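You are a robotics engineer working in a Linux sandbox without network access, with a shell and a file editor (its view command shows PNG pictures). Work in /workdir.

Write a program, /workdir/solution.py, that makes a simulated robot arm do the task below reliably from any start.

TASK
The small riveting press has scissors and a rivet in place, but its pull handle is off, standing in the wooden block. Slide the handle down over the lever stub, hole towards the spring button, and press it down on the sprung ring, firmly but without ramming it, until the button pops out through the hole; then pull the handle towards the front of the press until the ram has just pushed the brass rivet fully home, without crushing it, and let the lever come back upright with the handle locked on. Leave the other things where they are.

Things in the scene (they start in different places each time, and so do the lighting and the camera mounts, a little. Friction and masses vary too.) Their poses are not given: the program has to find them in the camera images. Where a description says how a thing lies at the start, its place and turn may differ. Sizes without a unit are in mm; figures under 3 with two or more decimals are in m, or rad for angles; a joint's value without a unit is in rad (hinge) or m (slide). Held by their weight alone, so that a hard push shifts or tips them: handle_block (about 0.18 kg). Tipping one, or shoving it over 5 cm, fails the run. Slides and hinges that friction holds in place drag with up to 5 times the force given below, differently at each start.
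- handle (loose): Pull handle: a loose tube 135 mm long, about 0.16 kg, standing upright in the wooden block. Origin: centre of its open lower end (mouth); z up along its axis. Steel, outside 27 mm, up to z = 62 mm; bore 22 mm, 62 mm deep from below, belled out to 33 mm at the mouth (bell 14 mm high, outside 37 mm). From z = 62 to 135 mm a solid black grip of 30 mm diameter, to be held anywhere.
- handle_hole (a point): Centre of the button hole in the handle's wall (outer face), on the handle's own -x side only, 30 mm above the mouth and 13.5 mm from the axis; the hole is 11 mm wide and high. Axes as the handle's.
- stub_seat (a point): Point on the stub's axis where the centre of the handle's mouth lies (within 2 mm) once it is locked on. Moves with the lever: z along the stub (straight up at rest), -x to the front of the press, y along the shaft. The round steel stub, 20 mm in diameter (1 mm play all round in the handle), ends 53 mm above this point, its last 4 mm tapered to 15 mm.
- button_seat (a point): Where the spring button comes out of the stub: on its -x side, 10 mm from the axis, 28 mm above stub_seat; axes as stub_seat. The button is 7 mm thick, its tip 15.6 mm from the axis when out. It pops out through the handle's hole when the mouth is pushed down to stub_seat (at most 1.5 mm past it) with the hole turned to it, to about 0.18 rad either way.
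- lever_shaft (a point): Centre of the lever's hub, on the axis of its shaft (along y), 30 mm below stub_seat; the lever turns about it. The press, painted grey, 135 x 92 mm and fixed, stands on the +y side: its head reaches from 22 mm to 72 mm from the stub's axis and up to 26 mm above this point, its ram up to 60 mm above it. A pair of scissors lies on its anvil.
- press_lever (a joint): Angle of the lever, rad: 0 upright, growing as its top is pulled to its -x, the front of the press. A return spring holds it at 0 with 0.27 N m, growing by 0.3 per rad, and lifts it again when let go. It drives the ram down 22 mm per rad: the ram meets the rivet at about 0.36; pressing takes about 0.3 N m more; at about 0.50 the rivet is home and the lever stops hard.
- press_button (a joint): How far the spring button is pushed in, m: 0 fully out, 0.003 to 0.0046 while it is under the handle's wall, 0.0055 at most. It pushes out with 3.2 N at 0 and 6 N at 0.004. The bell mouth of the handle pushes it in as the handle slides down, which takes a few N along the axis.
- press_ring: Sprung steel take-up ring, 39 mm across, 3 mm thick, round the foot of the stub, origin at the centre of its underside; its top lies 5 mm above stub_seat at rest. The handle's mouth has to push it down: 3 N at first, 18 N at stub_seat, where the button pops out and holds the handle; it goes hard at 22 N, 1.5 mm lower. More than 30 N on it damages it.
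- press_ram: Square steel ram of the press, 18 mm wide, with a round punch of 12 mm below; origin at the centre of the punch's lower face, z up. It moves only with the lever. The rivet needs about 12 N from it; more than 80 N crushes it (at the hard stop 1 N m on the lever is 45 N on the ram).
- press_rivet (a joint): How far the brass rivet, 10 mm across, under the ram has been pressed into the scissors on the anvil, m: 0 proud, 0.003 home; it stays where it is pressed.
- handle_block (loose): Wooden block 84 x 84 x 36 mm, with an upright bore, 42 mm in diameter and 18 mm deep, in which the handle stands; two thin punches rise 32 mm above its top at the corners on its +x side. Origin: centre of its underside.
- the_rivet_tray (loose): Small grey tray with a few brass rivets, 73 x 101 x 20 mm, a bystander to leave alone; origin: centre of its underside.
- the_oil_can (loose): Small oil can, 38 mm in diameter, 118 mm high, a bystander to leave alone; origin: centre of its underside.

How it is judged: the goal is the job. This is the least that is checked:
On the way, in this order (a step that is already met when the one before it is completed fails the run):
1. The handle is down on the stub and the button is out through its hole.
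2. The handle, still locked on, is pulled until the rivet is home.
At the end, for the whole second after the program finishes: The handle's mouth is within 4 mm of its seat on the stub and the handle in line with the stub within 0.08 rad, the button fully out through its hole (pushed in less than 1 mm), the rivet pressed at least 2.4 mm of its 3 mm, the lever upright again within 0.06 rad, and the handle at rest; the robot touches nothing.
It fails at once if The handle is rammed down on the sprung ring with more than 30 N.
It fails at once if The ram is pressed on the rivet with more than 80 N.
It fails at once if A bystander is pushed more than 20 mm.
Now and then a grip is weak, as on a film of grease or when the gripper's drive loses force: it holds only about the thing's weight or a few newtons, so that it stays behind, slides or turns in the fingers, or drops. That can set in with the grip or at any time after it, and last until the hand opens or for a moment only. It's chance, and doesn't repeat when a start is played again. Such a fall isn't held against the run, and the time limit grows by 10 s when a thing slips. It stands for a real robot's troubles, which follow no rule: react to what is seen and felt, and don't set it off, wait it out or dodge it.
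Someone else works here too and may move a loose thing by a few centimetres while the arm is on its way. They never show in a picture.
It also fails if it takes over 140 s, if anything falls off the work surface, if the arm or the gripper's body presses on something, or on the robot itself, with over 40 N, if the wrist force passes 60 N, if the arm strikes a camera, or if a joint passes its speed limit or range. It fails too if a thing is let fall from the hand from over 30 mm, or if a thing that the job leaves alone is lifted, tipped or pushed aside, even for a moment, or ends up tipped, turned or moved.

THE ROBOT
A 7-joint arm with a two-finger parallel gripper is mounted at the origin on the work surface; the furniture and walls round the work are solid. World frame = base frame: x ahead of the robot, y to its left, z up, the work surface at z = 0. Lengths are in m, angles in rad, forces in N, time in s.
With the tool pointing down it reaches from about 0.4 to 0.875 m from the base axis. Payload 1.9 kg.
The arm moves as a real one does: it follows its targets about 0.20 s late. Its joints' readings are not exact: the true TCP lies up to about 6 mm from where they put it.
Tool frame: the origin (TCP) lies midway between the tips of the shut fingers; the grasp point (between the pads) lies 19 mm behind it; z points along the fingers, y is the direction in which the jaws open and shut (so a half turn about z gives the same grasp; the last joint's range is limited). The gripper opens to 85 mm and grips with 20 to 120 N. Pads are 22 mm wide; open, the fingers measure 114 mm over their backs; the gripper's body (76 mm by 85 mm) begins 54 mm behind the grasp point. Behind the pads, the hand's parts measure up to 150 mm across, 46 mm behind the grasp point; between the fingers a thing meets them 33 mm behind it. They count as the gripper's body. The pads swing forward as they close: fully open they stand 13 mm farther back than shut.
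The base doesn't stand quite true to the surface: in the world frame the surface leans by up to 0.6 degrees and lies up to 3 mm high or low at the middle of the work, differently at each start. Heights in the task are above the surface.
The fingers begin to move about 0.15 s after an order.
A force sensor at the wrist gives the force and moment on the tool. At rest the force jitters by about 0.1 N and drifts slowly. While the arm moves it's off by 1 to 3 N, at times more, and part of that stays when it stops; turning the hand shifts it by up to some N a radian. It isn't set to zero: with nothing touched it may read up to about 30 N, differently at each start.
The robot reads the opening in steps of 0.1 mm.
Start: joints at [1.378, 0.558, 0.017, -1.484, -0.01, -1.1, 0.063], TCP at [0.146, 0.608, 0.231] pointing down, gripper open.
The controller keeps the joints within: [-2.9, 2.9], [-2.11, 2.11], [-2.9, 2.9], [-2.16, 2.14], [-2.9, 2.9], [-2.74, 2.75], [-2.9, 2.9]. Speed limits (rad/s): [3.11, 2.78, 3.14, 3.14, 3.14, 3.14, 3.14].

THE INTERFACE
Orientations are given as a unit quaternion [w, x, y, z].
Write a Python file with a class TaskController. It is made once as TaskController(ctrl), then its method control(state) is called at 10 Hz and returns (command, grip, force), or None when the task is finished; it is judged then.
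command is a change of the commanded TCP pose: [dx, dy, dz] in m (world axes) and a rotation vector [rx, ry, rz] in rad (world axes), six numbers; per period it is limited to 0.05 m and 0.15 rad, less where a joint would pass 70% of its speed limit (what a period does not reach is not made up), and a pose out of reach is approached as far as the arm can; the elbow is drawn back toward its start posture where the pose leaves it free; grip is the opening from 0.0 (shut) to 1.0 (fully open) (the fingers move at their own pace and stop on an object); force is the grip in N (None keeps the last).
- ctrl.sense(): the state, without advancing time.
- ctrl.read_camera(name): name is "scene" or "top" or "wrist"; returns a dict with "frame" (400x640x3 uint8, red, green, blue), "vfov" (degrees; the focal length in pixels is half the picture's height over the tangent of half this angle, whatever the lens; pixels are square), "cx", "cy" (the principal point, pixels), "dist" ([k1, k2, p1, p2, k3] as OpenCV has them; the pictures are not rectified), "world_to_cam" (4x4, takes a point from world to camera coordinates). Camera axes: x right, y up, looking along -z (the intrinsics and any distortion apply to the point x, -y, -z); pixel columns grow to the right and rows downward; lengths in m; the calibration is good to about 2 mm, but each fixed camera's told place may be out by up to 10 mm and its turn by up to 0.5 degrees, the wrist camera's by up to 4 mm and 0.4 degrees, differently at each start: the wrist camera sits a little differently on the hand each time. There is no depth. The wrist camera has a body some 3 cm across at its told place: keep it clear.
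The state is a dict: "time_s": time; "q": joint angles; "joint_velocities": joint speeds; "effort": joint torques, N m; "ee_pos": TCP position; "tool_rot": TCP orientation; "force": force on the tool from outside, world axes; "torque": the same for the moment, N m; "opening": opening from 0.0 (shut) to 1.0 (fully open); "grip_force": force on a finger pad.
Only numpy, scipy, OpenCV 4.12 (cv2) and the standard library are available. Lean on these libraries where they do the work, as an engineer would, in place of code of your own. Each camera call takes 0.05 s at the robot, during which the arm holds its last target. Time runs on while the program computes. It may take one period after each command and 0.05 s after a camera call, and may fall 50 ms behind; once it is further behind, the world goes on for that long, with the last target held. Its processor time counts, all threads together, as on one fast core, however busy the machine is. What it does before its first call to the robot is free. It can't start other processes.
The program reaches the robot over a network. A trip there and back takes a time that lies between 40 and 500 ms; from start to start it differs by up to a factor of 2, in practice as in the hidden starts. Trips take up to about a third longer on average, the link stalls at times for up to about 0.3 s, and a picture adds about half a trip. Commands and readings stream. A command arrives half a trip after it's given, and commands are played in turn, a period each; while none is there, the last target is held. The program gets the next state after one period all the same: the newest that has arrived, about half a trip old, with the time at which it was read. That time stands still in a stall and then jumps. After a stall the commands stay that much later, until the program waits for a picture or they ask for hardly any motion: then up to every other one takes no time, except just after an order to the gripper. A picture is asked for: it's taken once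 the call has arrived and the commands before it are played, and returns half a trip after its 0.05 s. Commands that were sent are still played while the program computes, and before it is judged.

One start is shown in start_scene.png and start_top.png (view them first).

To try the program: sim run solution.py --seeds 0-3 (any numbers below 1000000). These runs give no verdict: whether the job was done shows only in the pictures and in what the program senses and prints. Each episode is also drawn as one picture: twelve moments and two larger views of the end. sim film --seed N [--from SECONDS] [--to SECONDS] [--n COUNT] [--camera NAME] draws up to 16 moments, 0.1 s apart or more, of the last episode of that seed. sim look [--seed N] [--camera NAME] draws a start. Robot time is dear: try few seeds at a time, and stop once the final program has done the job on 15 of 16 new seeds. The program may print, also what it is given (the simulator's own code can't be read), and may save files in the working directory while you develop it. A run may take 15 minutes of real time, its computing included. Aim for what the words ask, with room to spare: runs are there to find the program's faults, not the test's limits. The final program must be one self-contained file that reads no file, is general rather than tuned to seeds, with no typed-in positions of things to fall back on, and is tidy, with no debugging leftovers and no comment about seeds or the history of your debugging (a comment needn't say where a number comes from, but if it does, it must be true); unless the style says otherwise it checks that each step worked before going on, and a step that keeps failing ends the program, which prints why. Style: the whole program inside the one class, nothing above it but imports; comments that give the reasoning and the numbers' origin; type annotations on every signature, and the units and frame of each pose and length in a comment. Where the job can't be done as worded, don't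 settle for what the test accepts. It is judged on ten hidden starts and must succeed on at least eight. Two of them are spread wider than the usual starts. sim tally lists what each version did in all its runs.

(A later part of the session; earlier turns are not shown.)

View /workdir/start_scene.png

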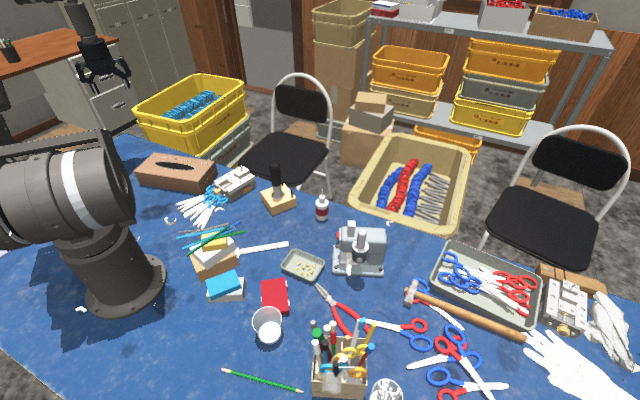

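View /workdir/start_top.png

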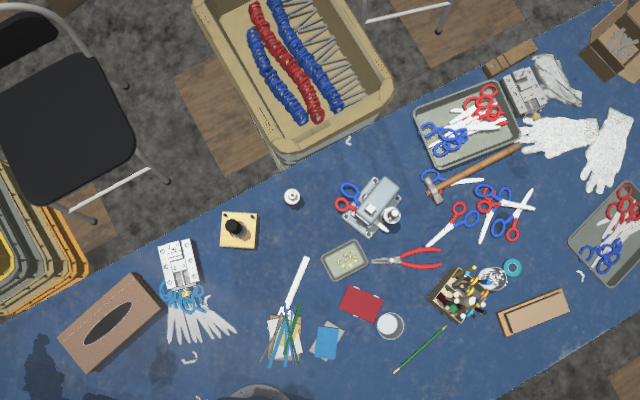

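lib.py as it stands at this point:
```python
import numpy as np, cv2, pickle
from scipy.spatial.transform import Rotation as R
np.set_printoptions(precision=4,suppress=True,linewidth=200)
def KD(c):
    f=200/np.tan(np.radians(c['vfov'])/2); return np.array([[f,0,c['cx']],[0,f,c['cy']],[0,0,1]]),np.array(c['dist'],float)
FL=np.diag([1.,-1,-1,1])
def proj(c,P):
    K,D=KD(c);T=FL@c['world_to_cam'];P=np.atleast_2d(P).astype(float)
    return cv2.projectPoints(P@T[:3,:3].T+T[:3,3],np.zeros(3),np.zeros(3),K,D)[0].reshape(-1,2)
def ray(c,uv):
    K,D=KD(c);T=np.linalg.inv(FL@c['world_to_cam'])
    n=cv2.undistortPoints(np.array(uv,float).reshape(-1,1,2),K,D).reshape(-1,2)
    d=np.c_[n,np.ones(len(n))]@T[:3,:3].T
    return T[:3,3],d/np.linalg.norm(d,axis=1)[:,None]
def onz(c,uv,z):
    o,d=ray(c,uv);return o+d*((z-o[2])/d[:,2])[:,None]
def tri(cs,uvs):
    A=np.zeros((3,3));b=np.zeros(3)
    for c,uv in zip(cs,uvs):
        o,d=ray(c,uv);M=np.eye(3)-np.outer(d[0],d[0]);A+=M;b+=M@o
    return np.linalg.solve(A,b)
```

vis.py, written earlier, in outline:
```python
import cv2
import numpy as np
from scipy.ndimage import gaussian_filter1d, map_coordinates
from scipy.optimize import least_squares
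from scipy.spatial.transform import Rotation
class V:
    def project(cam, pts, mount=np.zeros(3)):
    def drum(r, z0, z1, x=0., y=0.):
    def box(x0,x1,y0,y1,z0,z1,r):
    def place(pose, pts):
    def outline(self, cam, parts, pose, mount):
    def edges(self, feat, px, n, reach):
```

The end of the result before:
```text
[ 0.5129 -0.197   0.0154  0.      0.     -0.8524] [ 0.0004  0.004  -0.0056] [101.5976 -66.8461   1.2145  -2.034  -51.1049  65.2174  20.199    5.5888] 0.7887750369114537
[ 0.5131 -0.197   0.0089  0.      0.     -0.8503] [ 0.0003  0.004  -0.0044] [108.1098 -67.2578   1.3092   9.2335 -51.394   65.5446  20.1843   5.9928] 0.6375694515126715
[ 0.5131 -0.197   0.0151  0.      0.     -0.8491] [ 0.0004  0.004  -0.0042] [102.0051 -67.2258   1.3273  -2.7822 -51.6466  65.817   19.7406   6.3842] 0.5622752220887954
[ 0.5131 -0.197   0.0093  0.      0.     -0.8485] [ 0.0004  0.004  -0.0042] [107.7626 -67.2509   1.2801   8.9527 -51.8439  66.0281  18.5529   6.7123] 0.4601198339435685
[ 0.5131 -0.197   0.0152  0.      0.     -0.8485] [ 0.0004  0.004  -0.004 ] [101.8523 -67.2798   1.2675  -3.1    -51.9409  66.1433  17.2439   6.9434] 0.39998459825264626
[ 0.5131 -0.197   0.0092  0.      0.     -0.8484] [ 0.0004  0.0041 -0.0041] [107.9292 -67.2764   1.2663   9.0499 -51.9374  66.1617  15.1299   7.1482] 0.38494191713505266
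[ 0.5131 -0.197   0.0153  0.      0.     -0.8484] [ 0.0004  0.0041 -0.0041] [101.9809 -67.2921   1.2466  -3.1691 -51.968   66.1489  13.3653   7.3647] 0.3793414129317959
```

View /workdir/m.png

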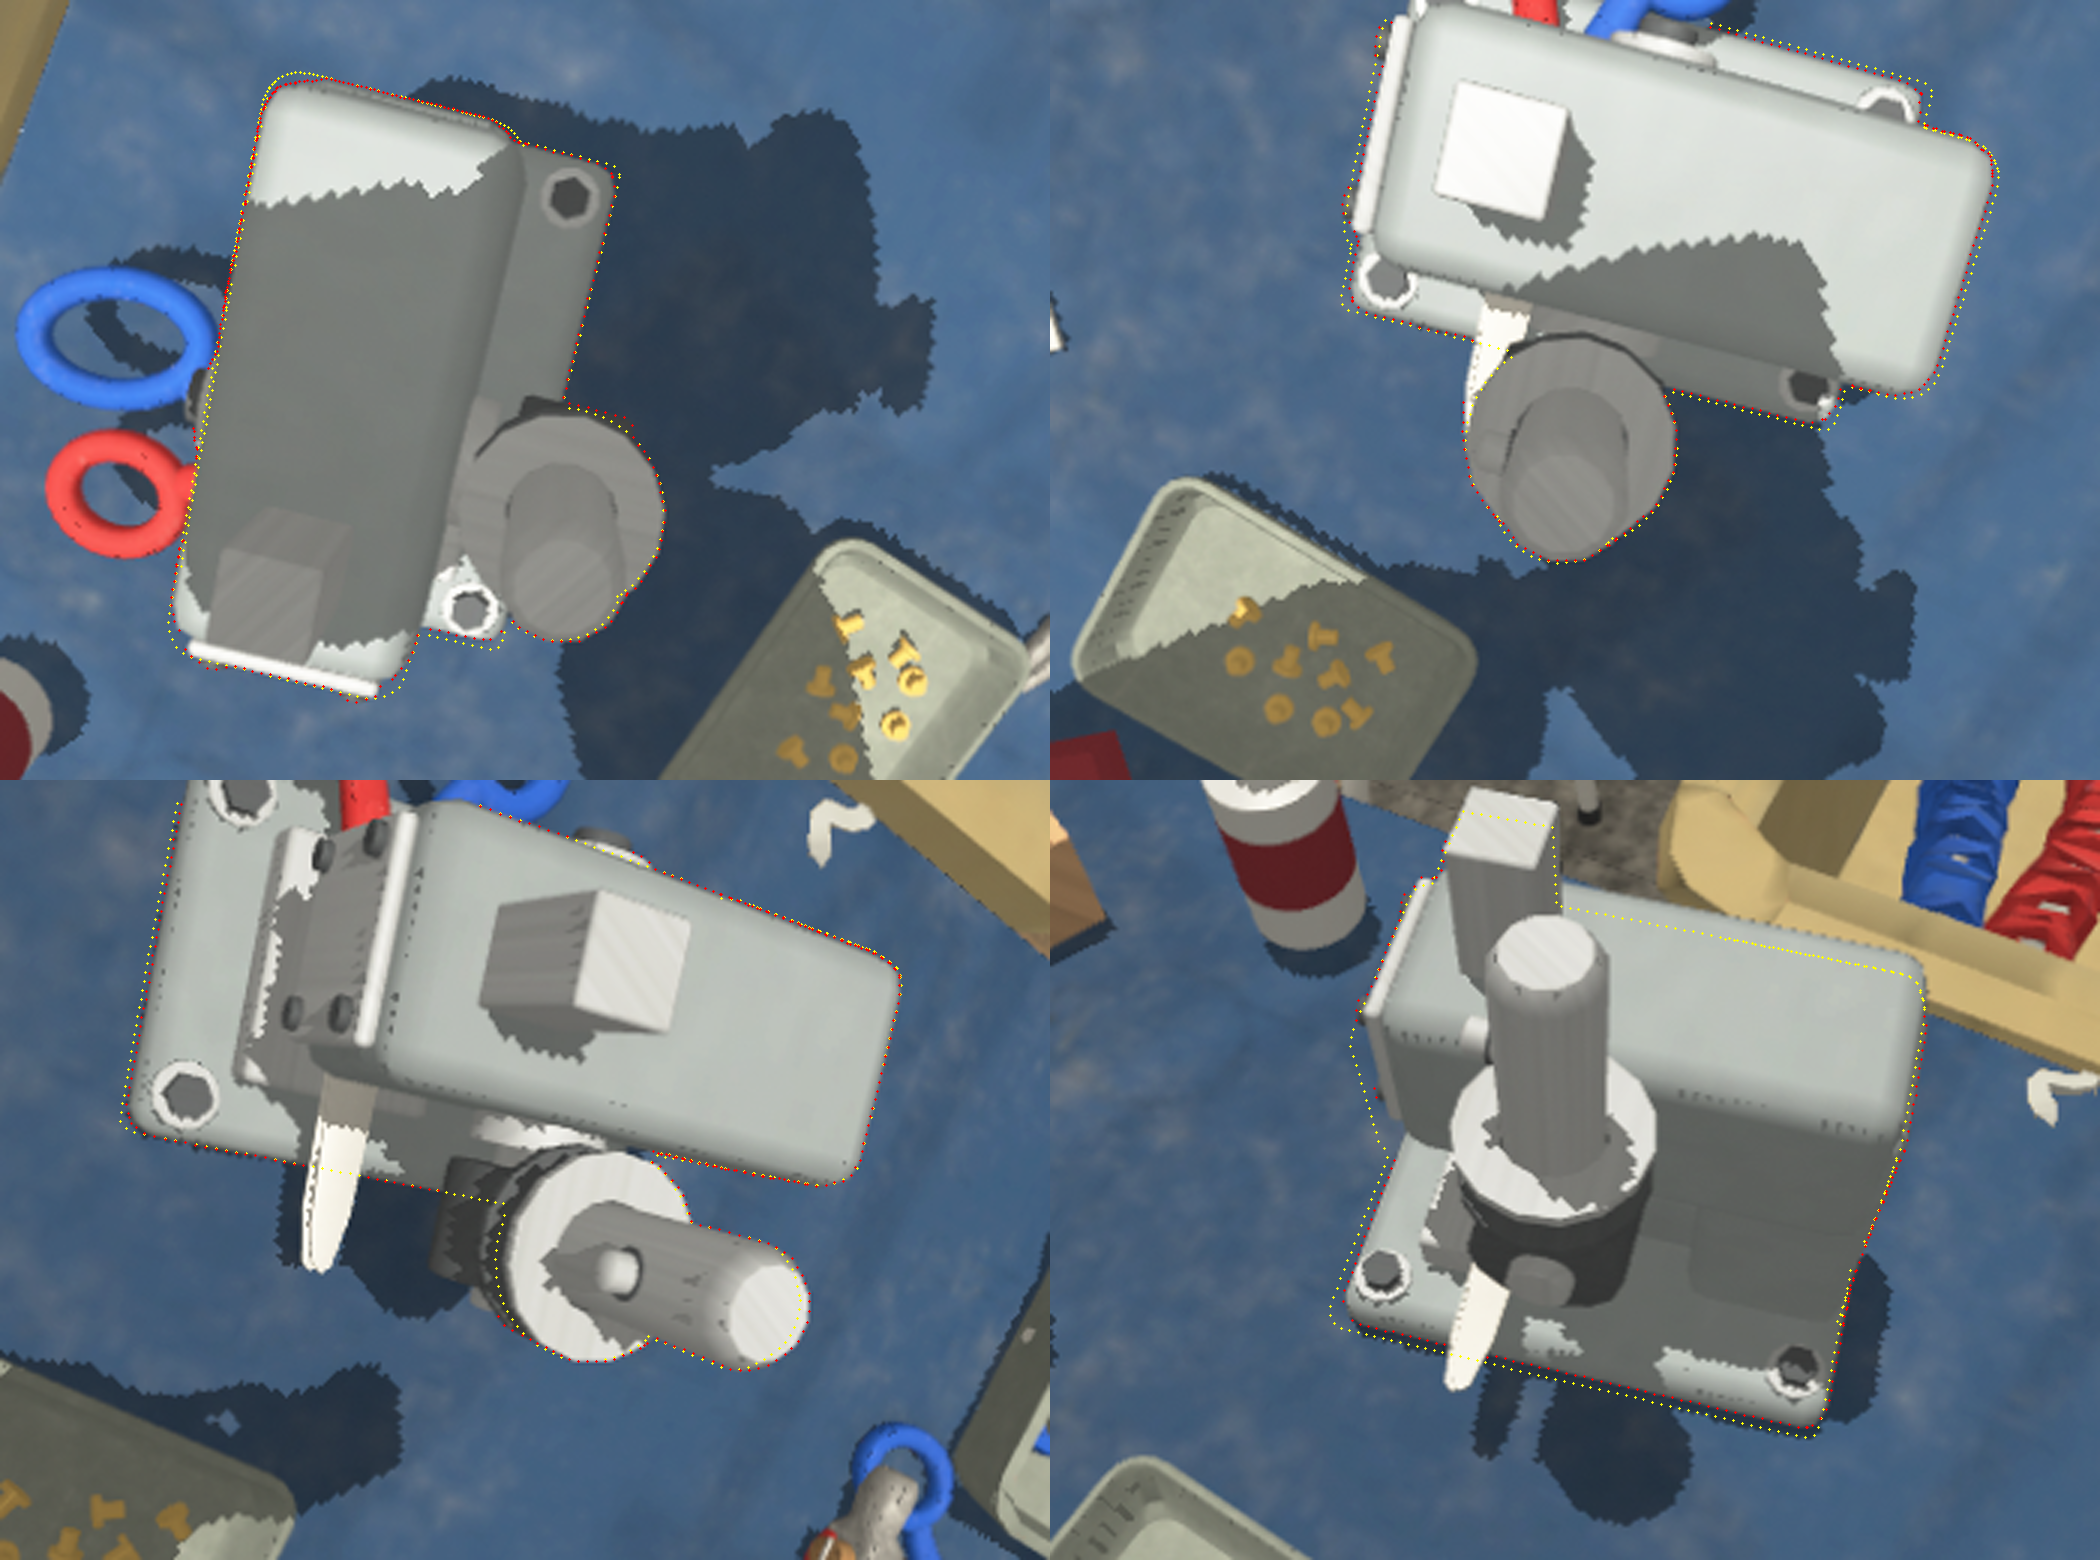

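```bash
cd /workdir; cat > g3.py <<'E'
from lib import *
from vis import *
import glob,time
v=V();cam=pickle.load(open(glob.glob('d/p0*')[0],'rb'))['top']
CELL=.004
def colours(fr):
    f=fr.astype(np.float32);r,g,b=f[...,0],f[...,1],f[...,2];w=(r-b)/(r+b+1);V=f.max(2)
    red=(r>1.7*g)&(r>60)
    return dict(blue=w<-.17,grey=(abs(w)<.1)&(V>75),wood=(w>.14)&~red&(V>90),red=red,black=(V<75)&(abs(w)<.15))
def search(cam,z,zones,yaws):
    xs,ys=np.arange(.2,.95,CELL),np.arange(-.7,.7,CELL)
    X,Y=np.meshgrid(xs,ys,indexing='ij')
    uv=v.project(cam,np.c_[X.ravel(),Y.ravel(),np.full(X.size,z)]).reshape(*X.shape,2).astype(np.float32)
    col=colours(cv2.remap(cam['frame'],uv,None,cv2.INTER_LINEAR))
    g=np.arange(-35,36)*CELL*1e3;A,B=np.meshgrid(g,g,indexing='ij');tot=[]
    for yaw in yaws:
        x,y=A*np.cos(yaw)+B*np.sin(yaw),B*np.cos(yaw)-A*np.sin(yaw);s=0
        for name,w,zone in zones:
            k=zone(x,y).astype(np.float32);s=s+w*cv2.filter2D(col[name].astype(np.float32),-1,k/k.sum(),borderType=cv2.BORDER_CONSTANT)
        tot.append(s)
    tot=np.array(tot);k,i,j=np.unravel_index(tot.argmax(),tot.shape);m=tot.max(0);m[max(i-15,0):i+15,max(j-15,0):j+15]=0
    return xs[i],ys[j],yaws[k],tot.max(),m.max()
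def rect(x,y): return np.maximum(abs(x)-67,abs(y-47)-46)
PZ=[('grey',.4,lambda x,y:(rect(x,y)<-4)|(np.hypot(x,y)<17)),('blue',.4,lambda x,y:(rect(x,y)>6)&(rect(x,y)<22)&(np.hypot(x,y)>26)&(y<90)),('red',.3,lambda x,y:np.hypot(x+42,y-108)<18)]
sq=lambda x,y:np.maximum(abs(x),abs(y))
BZ=[('wood',.5,lambda x,y:(sq(x,y)<39)&(np.hypot(x,y)>27)),('wood',-.5,lambda x,y:(sq(x,y)>48)&(sq(x,y)<62)),('blue',.2,lambda x,y:(sq(x,y)>48)&(sq(x,y)<62)),('black',.4,lambda x,y:np.hypot(x,y)<24)]
if __name__=='__main__':
  for i in range(24):
    cam['frame']=cv2.imread(f'tops/{i}.png')[...,::-1].copy();t=time.process_time()
    print(i,np.array(search(cam,.07,PZ,np.arange(-np.pi,np.pi,np.pi/18))),np.array(search(cam,.036,BZ,np.arange(-3,3)*np.pi/12)),time.process_time()-t)
E
python3 g3.py
```

```text
0 [ 0.512  -0.2    -0.8727  0.9597  0.8842] [0.444  0.072  0.     0.8842 0.5257] 0.7528405509999999
1 [ 0.644  -0.292  -0.5236  0.8748  0.8211] [ 0.568  -0.092   0.      0.859   0.5144] 0.7398293210000002
2 [ 0.56   -0.212  -0.6981  0.9476  0.8671] [ 0.516   0.016  -0.2618  0.8573  0.5043] 0.724648127
3 [ 0.592  -0.288  -0.5236  0.9252  0.8592] [ 0.56   -0.096   0.2618  0.8549  0.5222] 0.7404248890000003
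4 [ 0.544  -0.224  -0.6981  0.9314  0.8818] [0.452  0.044  0.2618 0.8484 0.4674] 0.7332480930000003
5 [ 0.596  -0.276  -0.6981  0.9314  0.8433] [ 0.532  -0.116  -0.2618  0.7469  0.4618] 0.7484628469999999
6 [ 0.528  -0.196  -0.6981  0.9448  0.8755] [ 0.496   0.056  -0.2618  0.801   0.4813] 0.7425400309999999
7 [ 0.444  -0.184   1.3963  0.9007  0.8975] [0.5    0.092  0.2618 0.8997 0.4975] 0.7431906010000002
8 [ 0.528  -0.22   -0.5236  0.9395  0.8095] [ 0.492  -0.016  -0.5236  0.5682  0.458 ] 0.7524575789999997
9 [ 0.584  -0.296  -0.5236  0.9166  0.8765] [0.456  0.072  0.2618 0.8306 0.4804] 0.7538754400000007
10 [ 0.592  -0.204  -0.8727  0.9193  0.7983] [0.464  0.088  0.5236 0.7513 0.5192] 0.7539089810000004
11 [ 0.568  -0.252  -0.8727  0.911   0.8491] [ 0.472  -0.008   0.      0.9044  0.5202] 0.7531895310000003
12 [ 0.588  -0.272  -0.8727  0.9293  0.9011] [ 0.532  -0.004   0.      0.8437  0.5119] 0.7501972170000002
13 [ 0.532  -0.28   -0.8727  0.9206  0.8805] [0.476  0.052  0.     0.8395 0.5175] 0.7493815299999991
14 [ 0.588  -0.296  -0.8727  0.923   0.8545] [ 0.544  -0.024   0.5236  0.7686  0.5101] 0.7467780150000003
15 [ 0.604  -0.244  -0.8727  0.921   0.782 ] [ 0.516  -0.14   -0.5236  0.6487  0.4658] 0.7597856630000006
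16 [ 0.592  -0.26   -0.6981  0.9284  0.8758] [ 0.46   -0.008   0.2618  0.875   0.466 ] 0.774980059999999
17 [ 0.516  -0.284  -0.6981  0.8436  0.7749] [0.5    0.04   0.     0.7716 0.5226] 0.7531314219999992
18 [ 0.496  -0.316  -0.8727  0.9289  0.8283] [ 0.512  -0.084  -0.5236  0.8745  0.515 ] 0.763292731
19 [ 0.56   -0.228  -0.8727  0.9318  0.8491] [ 0.488   0.052  -0.2618  0.8123  0.5168] 0.7571663879999999
20 [ 0.616  -0.248  -0.8727  0.9085  0.7851] [ 0.556  -0.06    0.      0.8641  0.5227] 0.7580958459999998
21 [ 0.56   -0.288  -0.8727  0.8955  0.8596] [ 0.488  -0.052   0.2618  0.8405  0.5144] 0.760813124000002
22 [ 0.568  -0.232  -0.5236  0.951   0.8713] [0.472  0.052  0.     0.4936 0.4585] 0.7482204040000013
23 [ 0.54   -0.244  -0.5236  0.9216  0.8029] [ 0.556  -0.008   0.2618  0.8016  0.5226] 0.7604835940000001
```

```bash
cd /workdir; python3 - <<'E'
s=open('g3.py').read()
s=s.replace("s=0\n","s=1\n").replace("s=s+w*cv2.filter2D(col[name].astype(np.float32),-1,k/k.sum(),borderType=cv2.BORDER_CONSTANT)","s=s*(w+(1-w)*cv2.filter2D(col[name].astype(np.float32),-1,k/k.sum(),borderType=cv2.BORDER_CONSTANT))")
s=s.replace("wood=(w>.14)&~red&(V>90)","vivid=w<-.45,wood=(w>.07)&~red&(V>90),plain=w<.07")
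s=s.replace("('grey',.4,","('grey',0,").replace("('blue',.4,","('blue',0,").replace("('red',.3,lambda x,y:np.hypot(x+42,y-108)<18)","('red',.05,lambda x,y:abs(np.hypot(x+42,y-108)-12)<6),('vivid',.15,lambda x,y:abs(np.hypot(x+2,(y-114)*.8)-13)<6)")
s=s.replace("('wood',.5,","('wood',0,").replace("('wood',-.5,","('plain',0,").replace("('blue',.2,","('blue',.5,").replace("('black',.4,","('black',0,")
open('g3.py','w').write(s)
E
python3 g3.py
```

```text
0 [ 0.512  -0.2    -0.8727  0.3617  0.1007] [0.448  0.072  0.     0.493  0.1482] 0.8901403040000001
1 [ 0.664  -0.292  -0.3491  0.2346  0.0712] [ 0.568  -0.092   0.      0.456   0.1131] 0.8830168260000002
2 [ 0.56   -0.212  -0.6981  0.3222  0.094 ] [ 0.516   0.02   -0.2618  0.4539  0.1519] 0.8801084500000003
3 [ 0.592  -0.284  -0.5236  0.304   0.0909] [ 0.56   -0.096   0.2618  0.4604  0.1495] 0.879506149
4 [ 0.544  -0.224  -0.6981  0.322   0.091 ] [0.452  0.044  0.2618 0.4966 0.1508] 0.8915363760000004
5 [ 0.596  -0.276  -0.6981  0.2834  0.066 ] [ 0.532  -0.112  -0.2618  0.4677  0.1546] 0.8870923490000004
6 [ 0.528  -0.196  -0.6981  0.2013  0.0729] [ 0.496   0.06   -0.2618  0.4551  0.1501] 0.8818578070000003
7 [ 0.604  -0.28   -0.6981  0.3615  0.1223] [0.5    0.092  0.2618 0.5516 0.1484] 0.87320799
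8 [ 0.528  -0.22   -0.5236  0.2151  0.0587] [ 0.496  -0.012  -0.5236  0.4052  0.1412] 0.8903272179999995
9 [ 0.584  -0.296  -0.5236  0.3029  0.0949] [0.456  0.076  0.2618 0.4763 0.1513] 0.8956563099999997
10 [ 0.592  -0.204  -0.8727  0.0906  0.0548] [0.464  0.088  0.5236 0.317  0.1403] 0.877011704000001
11 [ 0.568  -0.252  -0.8727  0.2902  0.0999] [ 0.472  -0.008   0.      0.5389  0.1493] 0.8811012749999989
12 [ 0.604  -0.28   -0.6981  0.3309  0.0888] [ 0.536  -0.004   0.      0.435   0.1516] 0.8837924770000001
13 [ 0.532  -0.28   -0.8727  0.187   0.0762] [0.476  0.052  0.     0.438  0.1486] 0.8853026990000004
14 [ 0.588  -0.296  -0.8727  0.3085  0.093 ] [ 0.544  -0.024   0.5236  0.283   0.1401] 0.8847346429999998
15 [ 0.604  -0.244  -0.8727  0.0918  0.0429] [ 0.516  -0.136  -0.5236  0.3141  0.1485] 0.882005028
16 [ 0.592  -0.256  -0.6981  0.3268  0.1016] [ 0.46   -0.008   0.2618  0.4714  0.1513] 0.8909679070000003
17 [ 0.516  -0.284  -0.6981  0.0722  0.0424] [0.504  0.04   0.     0.3628 0.1258] 0.8911638040000014
18 [ 0.496  -0.316  -0.8727  0.2516  0.077 ] [ 0.512  -0.084  -0.5236  0.4747  0.1379] 0.870394816000001
19 [ 0.576  -0.236  -0.6981  0.25    0.0738] [ 0.488   0.056  -0.2618  0.3988  0.1466] 0.8896950570000008
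20 [ 0.616  -0.244  -0.8727  0.1146  0.0522] [ 0.556  -0.06    0.      0.443   0.1494] 0.8822031880000019
21 [ 0.56   -0.284  -0.8727  0.1617  0.0702] [ 0.488  -0.052   0.2618  0.4151  0.147 ] 0.8849218400000005
22 [ 0.564  -0.232  -0.5236  0.2991  0.092 ] [0.472  0.048  0.     0.4473 0.1497] 0.8939664580000013
23 [ 0.54   -0.24   -0.5236  0.2574  0.0817] [ 0.556  -0.008   0.2618  0.3822  0.1196] 0.863156974999999
```

```bash
cd /workdir; cat > g4.py <<'E'
from g3 import *
for i in range(24):
    cam['frame']=fr=cv2.imread(f'tops/{i}.png')[...,::-1].copy()
    x,y,a,*_=search(cam,.07,PZ,np.arange(-1,0,np.pi/36));f=fr.astype(float);w=(f[...,0]-f[...,2])/(f[...,0]+f[...,2]+1)
    def at(P):
        u=np.round(v.project(cam,v.place(np.array([x,y,0,0,0,a]),P))).astype(int);return f[u[:,1],u[:,0]],w[u[:,1],u[:,0]]
    h=at(np.array([[.02,.047,.11]]));b=at(v.drum(.014,.035,.035,-.002,.114));r=at(v.drum(.013,.035,.035,-.042,.108))
    print(i,np.median(w[w<-.1]).round(2),np.median(f[w<-.1],0),h[0][0],h[1].round(2),np.percentile(b[1],[10,50]).round(2),np.percentile(r[0][:,0]/r[0][:,1],[50,90]).round(2),np.median(f[110:140,560:590].reshape(-1,3),0))
E
python3 g4.py
```

```text
0 -0.24 [ 77. 100. 127.] [201. 207. 202.] [-0.] [-0.47 -0.35] [2.09 2.52] [232. 230. 222.]
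1 -0.22 [ 76.  98. 120.] [173. 173. 167.] [0.02] [-0.46 -0.23] [1.57 2.53] [232. 227. 213.]
2 -0.24 [ 78. 101. 128.] [187. 196. 189.] [-0.01] [-0.48 -0.29] [1.81 2.51] [234. 232. 222.]
3 -0.25 [ 76.  98. 127.] [192. 194. 194.] [-0.01] [-0.48 -0.23] [1.39 2.46] [231. 229. 223.]
4 -0.25 [ 84. 112. 142.] [223. 227. 224.] [-0.] [-0.47 -0.32] [2.25 2.52] [230. 234. 232.]
5 -0.23 [ 82. 107. 134.] [201. 197. 194.] [0.02] [-0.46 -0.25] [0.96 2.45] [227. 230. 225.]
6 -0.25 [ 76.  97. 127.] [188. 193. 198.] [-0.03] [-0.47 -0.45] [2.18 2.44] [212. 214. 214.]
7 -0.26 [ 69.  92. 119.] [178. 184. 181.] [-0.01] [-0.49 -0.28] [1.86 2.63] [213. 213. 203.]
8 -0.22 [ 85. 110. 133.] [214. 209. 196.] [0.04] [-0.46 -0.24] [1.65 2.54] [230.5 234.  226. ]
9 -0.25 [ 80. 106. 135.] [211. 213. 214.] [-0.01] [-0.47 -0.24] [0.84 2.35] [234. 235. 229.]
10 -0.22 [ 82. 104. 130.] [188. 190. 184.] [0.01] [-0.42 -0.19] [1.2  2.35] [238. 234. 224.]
11 -0.25 [ 75.  97. 125.] [173. 183. 181.] [-0.02] [-0.48 -0.35] [1.6  2.53] [186.5 182.5 172.5]
12 -0.26 [ 78. 103. 134.] [222. 223. 225.] [-0.01] [-0.48 -0.26] [0.92 2.38] [215.5 215.  207. ]
13 -0.23 [ 80. 101. 128.] [191. 201. 198.] [-0.02] [-0.45 -0.2 ] [1.26 2.33] [229. 229. 222.]
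14 -0.23 [ 80. 104. 132.] [198. 200. 194.] [0.01] [-0.47 -0.25] [1.62 2.51] [241. 238. 231.]
15 -0.23 [ 90. 115. 144.] [202. 214. 208.] [-0.01] [-0.41 -0.2 ] [1.14 2.21] [232. 235. 234.]
16 -0.25 [ 82. 109. 139.] [213. 214. 212.] [0.] [-0.47 -0.33] [1.75 2.49] [233. 236. 233.]
17 -0.19 [ 75.  92. 110.] [184. 187. 174.] [0.03] [-0.43 -0.25] [1.75 2.51] [219. 218. 197.]
18 -0.23 [ 74.  96. 119.] [178. 182. 177.] [0.] [-0.48 -0.39] [2.04 2.6 ] [229. 226. 215.]
19 -0.23 [ 75.  97. 123.] [174. 182. 173.] [0.] [-0.46 -0.22] [1.25 2.45] [229. 227. 218.]
20 -0.22 [ 73.  94. 117.] [159. 162. 163.] [-0.01] [-0.43 -0.23] [1.26 2.35] [216. 214. 203.]
21 -0.25 [ 79. 102. 131.] [186. 190. 193.] [-0.02] [-0.46 -0.25] [1.39 2.39] [104. 112. 135.]
22 -0.24 [ 85. 111. 140.] [218. 224. 219.] [-0.] [-0.48 -0.43] [2.2  2.55] [177. 174. 166.]
23 -0.22 [ 68.  87. 107.] [156. 156. 150.] [0.02] [-0.45 -0.26] [1.76 2.65] [204. 196. 178.]
```

```bash
cd /workdir; cat > base.py <<'E'
from typing import Any, Callable, Generator, Iterator, Optional

import cv2
import numpy as np
from scipy.ndimage import gaussian_filter1d, map_coordinates
from scipy.optimize import least_squares
from scipy.spatial.transform import Rotation


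class TaskController:
    SEAT_Z = 0.116
    MOUTH_Z = 0.018
    LENGTH = 0.135
    TWIST_MAX = 2.65

    def __init__(self, ctrl):
        self.ctrl = ctrl
        self.grip = 1.0
        self.squeeze = 60.0
        self.mount = np.zeros(3)
        self.plan = self.job()
        self.state = None
        self.press_parts = [
            self.box((-67, 67), (1, 93), (0, 12), 5),
            self.box((-51, 66), (22, 72), (80, 112), 7),
            self.box((15, 66), (22, 72), (12, 112), 7),
            self.lathe([(19.5, 118), (19.5, 121)]),
            self.lathe([(10, 121), (10, 165), (7.5, 169)])]
        self.grip_parts = [self.lathe([(15, 62), (15, 135)])]

    def control(self, state):
        if self.state is None:
            self.pos = np.array(state["ee_pos"], float)
            self.rot = Rotation.from_quat(np.roll(state["tool_rot"], -1))
        self.state = state
        try:
            return next(self.plan), self.grip, self.squeeze
        except StopIteration:
            return None

    # motion
    @staticmethod
    def wrap(a):
        return (a + np.pi) % (2 * np.pi) - np.pi

    @staticmethod
    def heading(a):
        return np.array([np.cos(a), np.sin(a), 0.0])

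    @staticmethod
    def bearing(v):
        return float(np.arctan2(v[1], v[0]))

    @staticmethod
    def down(yaw):
        return Rotation.from_euler("xz", [np.pi, yaw])

    def yaw(self):
        return self.bearing(self.rot.apply([1, 0, 0]))

    def step(self, pos, rot=None):
        rot = self.rot if rot is None else rot
        command = np.r_[pos - self.pos, (rot * self.rot.inv()).as_rotvec()]
        self.pos, self.rot = np.array(pos, float), rot
        return command

    def wait(self, n):
        for _ in range(n):
            yield np.zeros(6)

    def move(self, pos, yaw=None, speed=0.25):
        yaw = self.yaw() if yaw is None else yaw
        a, b = (np.array([np.hypot(*p[:2]), self.bearing(p), p[2], self.wrap(y - self.bearing(p))])
                for p, y in ((self.pos, self.yaw()), (pos, yaw)))
        d = b - a
        length = np.linalg.norm([d[0], d[1] * a[0], d[2]])
        seconds = max(length / speed, abs(d[3]) / 0.9, abs(d[3] + d[1]) / 0.9, 1.6 * np.sqrt(length), 0.8 * np.sqrt(abs(d[3])))
        n = int(seconds * 10) + 1
        for w in 0.5 - 0.5 * np.cos(np.pi * np.arange(1, n + 1) / n):
            r, phi, z, twist = a + w * d
            yield self.step(r * self.heading(phi) + [0, 0, z], self.down(phi + twist))

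    def settle(self):
        for _ in range(25):
            yield np.zeros(6)
            if np.linalg.norm(self.state["ee_pos"] - self.pos) < 0.001 and np.abs(self.state["joint_velocities"]).max() < 0.015:
                return

    def look(self, name="wrist"):
        yield from self.wait(4)
        return self.ctrl.read_camera(name)

    # vision
    @staticmethod
    def project(cam, pts, mount):
        w2c = cam["world_to_cam"]
        c = (np.atleast_2d(pts) @ w2c[:3, :3].T + w2c[:3, 3] - mount) * [1, -1, -1]
        f = cam["frame"].shape[0] / 2 / np.tan(np.radians(cam["vfov"]) / 2)
        n = c[:, :2] / c[:, 2:]
        r2=(n*n).sum(1)[:,None]; k1,k2,p1,p2,k3=cam['dist']
        return n*(1+r2*(k1+r2*(k2+r2*k3)))*f+[cam['cx'],cam['cy']]

    @staticmethod
    def lathe(profile):
        a = np.linspace(0, 2 * np.pi, 32, endpoint=False)
        return np.vstack([np.c_[r * np.cos(a), r * np.sin(a), np.full(32, z)] for r, z in profile]) / 1000

    def box(self, xs, ys, zs, r):
        corner = self.lathe([(r, zs[0]), (r, zs[1] - r), (0.7 * r, zs[1] - 0.3 * r), (0.01, zs[1])])[::2]
        return np.vstack([corner + np.array([x, y, 0]) / 1000 for x in (xs[0] + r, xs[1] - r) for y in (ys[0] + r, ys[1] - r)])

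    @staticmethod
    def place(pose, pts):
        return Rotation.from_rotvec(pose[3:6]).apply(pts) + pose[:3]

    @staticmethod
    def warmth(frame):
        f = frame.astype(np.float32)
        w = (f[..., 0] - f[..., 2]) / (f[..., 0] + f[..., 2] + 1)
        blue = w[w < -0.1]
        return w - (np.clip(np.median(blue) + 0.25, -0.03, 0.08) if blue.size else 0)

    def not_blue(self, frame):
        return np.clip((self.warmth(frame) + 0.22) / 0.18, 0, 1)

    @staticmethod
    def darkness(frame):
        return -np.log(frame.max(axis=2).astype(np.float32) + 25) * 1.5

    def search_top(self, cam, z, zones, yaws):
        cell = 0.004
        xs, ys = np.arange(0.2, 0.95, cell), np.arange(-0.7, 0.7, cell)
        gx, gy = np.meshgrid(xs, ys, indexing="ij")
        uv = self.project(cam, np.c_[gx.ravel(), gy.ravel(), np.full(gx.size, z)], np.zeros(3))
        uv = uv.reshape(*gx.shape, 2).astype(np.float32)
        plan = cv2.remap(cam["frame"], uv, None, cv2.INTER_LINEAR)
        w, value = self.warmth(plan), plan.max(axis=2)
        red = (plan[..., 0] > 1.6 * plan[..., 1]) & (value > 60)
        colour = {"blue": w < -0.15, "vivid": w < -0.39, "grey": (abs(w) < 0.1) & (value > 70), "red": red,
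                  "wood": (w > 0.06) & ~red & (value > 90), "cool": w < 0.06, "black": (value < 80) & (abs(w) < 0.15)}
        a, b = np.meshgrid(*[np.arange(-35, 36) * cell * 1000] * 2, indexing="ij")
        score = np.ones((len(yaws), *gx.shape), np.float32)
        for layer, yaw in zip(score, yaws):
            x, y = a * np.cos(yaw) + b * np.sin(yaw), b * np.cos(yaw) - a * np.sin(yaw)
            for name, floor, zone in zones:
                kernel = zone(x, y).astype(np.float32)
                share = cv2.filter2D(colour[name].astype(np.float32), -1, kernel / kernel.sum(), borderType=cv2.BORDER_CONSTANT)
                layer *= floor + (1 - floor) * share
        k, i, j = np.unravel_index(score.argmax(), score.shape)
        return np.array([xs[i], ys[j], 0, 0, 0, yaws[k]]), float(score.max())

    def spot_press(self, cam):
        def plate(x, y):
            return np.maximum(abs(x) - 67, abs(y - 47) - 46)
        return self.search_top(cam, 0.07, [
            ("grey", 0, lambda x, y: (plate(x, y) < -4) | (np.hypot(x, y) < 17)),
            ("blue", 0, lambda x, y: (abs(plate(x, y) - 14) < 8) & (np.hypot(x, y) > 26) & (y < 90)),
            ("red", 0.05, lambda x, y: abs(np.hypot(x + 42, y - 108) - 12) < 6),
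            ("vivid", 0.15, lambda x, y: abs(np.hypot(x + 2, (y - 114) * 0.8) - 13) < 6)],
            np.arange(-18, 18) * np.pi / 18)

    def spot_block(self, cam):
        def square(x, y):
            return np.maximum(abs(x), abs(y))
        return self.search_top(cam, 0.036, [
            ("wood", 0, lambda x, y: (square(x, y) < 39) & (np.hypot(x, y) > 27)),
            ("cool", 0, lambda x, y: abs(square(x, y) - 55) < 7),
            ("blue", 0.5, lambda x, y: abs(square(x, y) - 55) < 7),
            ("black", 0, lambda x, y: np.hypot(x, y) < 24)],
            np.arange(-3, 3) * np.pi / 12)

    def outline(self, cam, parts, pose, mount):
        size = cam["frame"].shape[:2]
        uvs = [self.project(cam, self.place(pose, p), mount).astype(np.float32) for p in parts]
        hulls = [cv2.convexHull(uv, returnPoints=False).ravel() for uv in uvs]
        cover = np.zeros(size, np.uint8)
        for uv, hull in zip(uvs, hulls):
            cv2.fillConvexPoly(cover, np.round(uv[hull]).astype(np.int32), 1)
        found = []
        for part, uv, hull in zip(parts, uvs, hulls):
            hull = np.r_[hull, hull[0]]
            side = np.diff(uv[hull], axis=0)
            length = np.linalg.norm(side, axis=1)
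            arc = np.r_[0, np.cumsum(length)]
            s = np.arange(1, arc[-1], 3.0)
            k = np.searchsorted(arc, s) - 1
            w = ((s - arc[k]) / length[k])[:, None]
            pts = part[hull[k]] * (1 - w) + part[hull[k + 1]] * w
            normal = np.c_[side[k, 1], -side[k, 0]] / length[k, None]
            px = self.project(cam, self.place(pose, pts), mount)
            out = np.round(px + 2.5 * normal).astype(int)
            ok = (out > 5).all(axis=1) & (out < np.array(size[::-1]) - 6).all(axis=1)
            ok[ok] = cover[out[ok, 1], out[ok, 0]] == 0
            found.append((pts[ok], px[ok], normal[ok]))
        return [np.concatenate(a) for a in zip(*found)]

    @staticmethod
    def edges(image, px, normal, reach):
        t = np.arange(-reach - 3, reach + 3.1, 0.5)
        line = px[:, None] + t[None, :, None] * normal[:, None]
        profile = map_coordinates(image, [line[..., 1], line[..., 0]], order=1, mode="nearest")
        fall = -5 * gaussian_filter1d(profile, 2, axis=1, order=1)
        k = np.argmax((fall * np.exp(-0.5 * (t / reach) ** 2))[:, 6:-6], axis=1) + 6
        a, b, c = (fall[np.arange(len(k)), k + i] for i in (-1, 0, 1))
        offset = t[k] + 0.5 * np.clip(0.5 * (a - c) / np.minimum(a - 2 * b + c, -1e-6), -1, 1)
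        return px + offset[:, None] * normal, b > 0.35

    def fit(self, cams, images, parts, guess, sigma, reaches):
        """guess, sigma: 9 = pose + mount"""
        free = sigma > 0
        x = guess.copy()
        for reach in reaches:
            seen, total = [], 0
            for cam, image in zip(cams, images):
                pts, px, normal = self.outline(cam, parts, x[:6], x[6:])
                if len(pts) < 20:
                    return x, 0.0
                edge, ok = self.edges(image, px, normal, reach)
                if ok.sum() < 10:
                    return x, 0.0
                seen.append((cam, pts[ok], edge[ok], normal[ok]))
                total += len(pts)

            def misfit(u):
                y = guess.copy()
                y[free] += u * sigma[free]
                return np.concatenate([((self.project(cam, self.place(y, pts), y[6:]) - edge) * normal).sum(axis=1) for cam, pts, edge, normal in seen] + [u])
            best = least_squares(misfit, (x - guess)[free] / sigma[free], loss="cauchy", f_scale=reach / 3, max_nfev=12)
            x[free] = guess[free] + best.x * sigma[free]
        return x, float((abs(best.fun[:-free.sum()]) < 1.5).sum() / total)
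E
cat > probe_tail.py <<'E'

    def job(self):
        import pickle,time
        np.set_printoptions(precision=4,suppress=True)
        top=self.ctrl.read_camera('top'); P=[top]
        press,s1=self.spot_press(top); block,s2=self.spot_block(top); print(press,s1,block,s2,self.ctrl.sense()['time_s'])
        cams=[]
        for y in (press[5],press[5]+2.2):
            yield from self.move(press[:3]+[0,0,.23]-.03*self.heading(y),y)
            cams.append((yield from self.look()))
        x,q=self.fit(cams,[self.not_blue(c['frame']) for c in cams],self.press_parts,np.r_[press,0,0,0],np.array([.02,.02,.006,0,0,.2,.003,.003,.002]),(40,25,12,6,3,3))
        print(x,q,self.state['time_s']); P+=cams
        for tw in (2.6,1.3,-1.3,-2.6):
            y=self.bearing(block)+tw
            yield from self.move(block[:3]+[0,0,.175]+.025*self.heading(y),y)
            P.append((yield from self.look())); print(self.state['time_s'],self.state['q'])
        pickle.dump((P,press,block,x),open('/workdir/d/p2_%d.pk'%(time.time()*10),'wb'))
E
cat base.py probe_tail.py > p2.py; sim run p2.py --seeds 0-3; ls d
```

```text
seed 0: ran (24.54 s, 0.67 s of it while the program computed)
  peaks (forces smoothed over 0.04 s; joint_speed as a share of its limit): {'wrist_N': 0.94, 'joint_speed': 0.39}
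  printed:
    [ 0.512  -0.2     0.      0.      0.     -0.8727] 0.5492958426475525 [0.448 0.072 0.    0.    0.    0.   ] 0.5168160796165466 1.225
    [ 0.5129 -0.1965  0.0046  0.      0.     -0.8439  0.0003  0.0029 -0.0001] 0.8310940499040307 9.6917
    12.575 [-0.0375  0.2827  0.2982 -2.0947 -0.1055 -0.7814 -2.2873]
    15.275 [ 0.3725  0.3821 -0.1155 -1.9757  0.0628 -0.7812 -1.402 ]
    19.4 [ 0.6139  0.5535 -0.6024 -1.8501  0.4012 -0.8605  0.871 ]
    22.1167 [ 0.6905  0.5513 -0.6844 -1.8928  0.4513 -0.8513  2.0476]
seed 1: ran (23.56 s, 0.68 s of it while the program computed)
  peaks (forces smoothed over 0.04 s; joint_speed as a share of its limit): {'wrist_N': 1.1, 'joint_speed': 0.39}
  printed:
    [ 0.62   -0.308   0.      0.      0.     -0.3491] 0.40480899810791016 [ 0.528 -0.104  0.     0.     0.     0.   ] 0.48242250084877014 1.0917
    [ 0.6261 -0.3144  0.0003  0.      0.     -0.4239  0.0037  0.0025  0.0001] 0.8278529980657641 9.7417
    12.1333 [-0.3169  0.4312  0.2464 -1.8499 -0.1307 -0.8771 -2.3623]
    14.775 [ 0.0082  0.5196 -0.1394 -1.7439  0.0909 -0.8789 -1.3725]
    18.775 [ 0.1568  0.6443 -0.5152 -1.6508  0.3684 -0.95    0.9503]
    21.3583 [ 0.213   0.6268 -0.5652 -1.7016  0.399  -0.926   2.1808]
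seed 2: ran (22.57 s, 0.66 s of it while the program computed)
  peaks (forces smoothed over 0.04 s; joint_speed as a share of its limit): {'wrist_N': 0.93, 'joint_speed': 0.38}
  printed:
    [ 0.528  -0.216   0.      0.      0.     -0.8727] 0.5016864538192749 [ 0.504   0.008   0.      0.      0.     -0.2618] 0.4740435481071472 0.975
    [ 0.5298 -0.2164 -0.0001  0.      0.     -0.8176 -0.0006  0.0032  0.0002] 0.8 9.1833
    11.625 [-0.1446  0.3532  0.3068 -1.9981 -0.1327 -0.8136 -2.3261]
    14.1167 [ 0.2142  0.4634 -0.1166 -1.8384  0.0709 -0.8376 -1.2933]
    17.9417 [ 0.3937  0.5997 -0.5288 -1.7346  0.368  -0.9075  0.9425]
    20.5083 [ 0.4623  0.5857 -0.5932 -1.789   0.4044 -0.8883  2.2088]
seed 3: ran (24.53 s, 0.68 s of it while the program computed)
  peaks (forces smoothed over 0.04 s; joint_speed as a share of its limit): {'wrist_N': 1.05, 'joint_speed': 0.39}
  printed:
    [ 0.568  -0.304   0.      0.      0.     -0.5236] 0.4379364252090454 [ 0.536  -0.112   0.      0.      0.      0.2618] 0.4802345633506775 1.2333
    [ 0.5719 -0.2905  0.0022  0.      0.     -0.5394  0.001   0.0002 -0.0002] 0.71875 9.9917
    12.3583 [-0.4213  0.4627  0.2687 -1.7621 -0.145  -0.9381 -2.2655]
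    15.1833 [-0.0346  0.5218 -0.0988 -1.7319  0.0651 -0.8853 -1.4192]
    19.3583 [ 0.1324  0.6524 -0.4997 -1.6286  0.3592 -0.959   0.9078]
    22.1 [ 0.1837  0.635  -0.5471 -1.6758  0.389  -0.9357  2.1222]
seed 0 drawn, picture: /workdir/pics/film_6_0.png
seed 1 drawn, picture: /workdir/pics/film_6_1.png
seed 2 drawn, picture: /workdir/pics/film_6_2.png
seed 3 drawn, picture: /workdir/pics/film_6_3.png
4 run
p0_17992133768.pk
p1.pk
p2_17992138534.pk
p2_17992138538.pk
p2_17992138548.pk
p2_17992138559.pk
```

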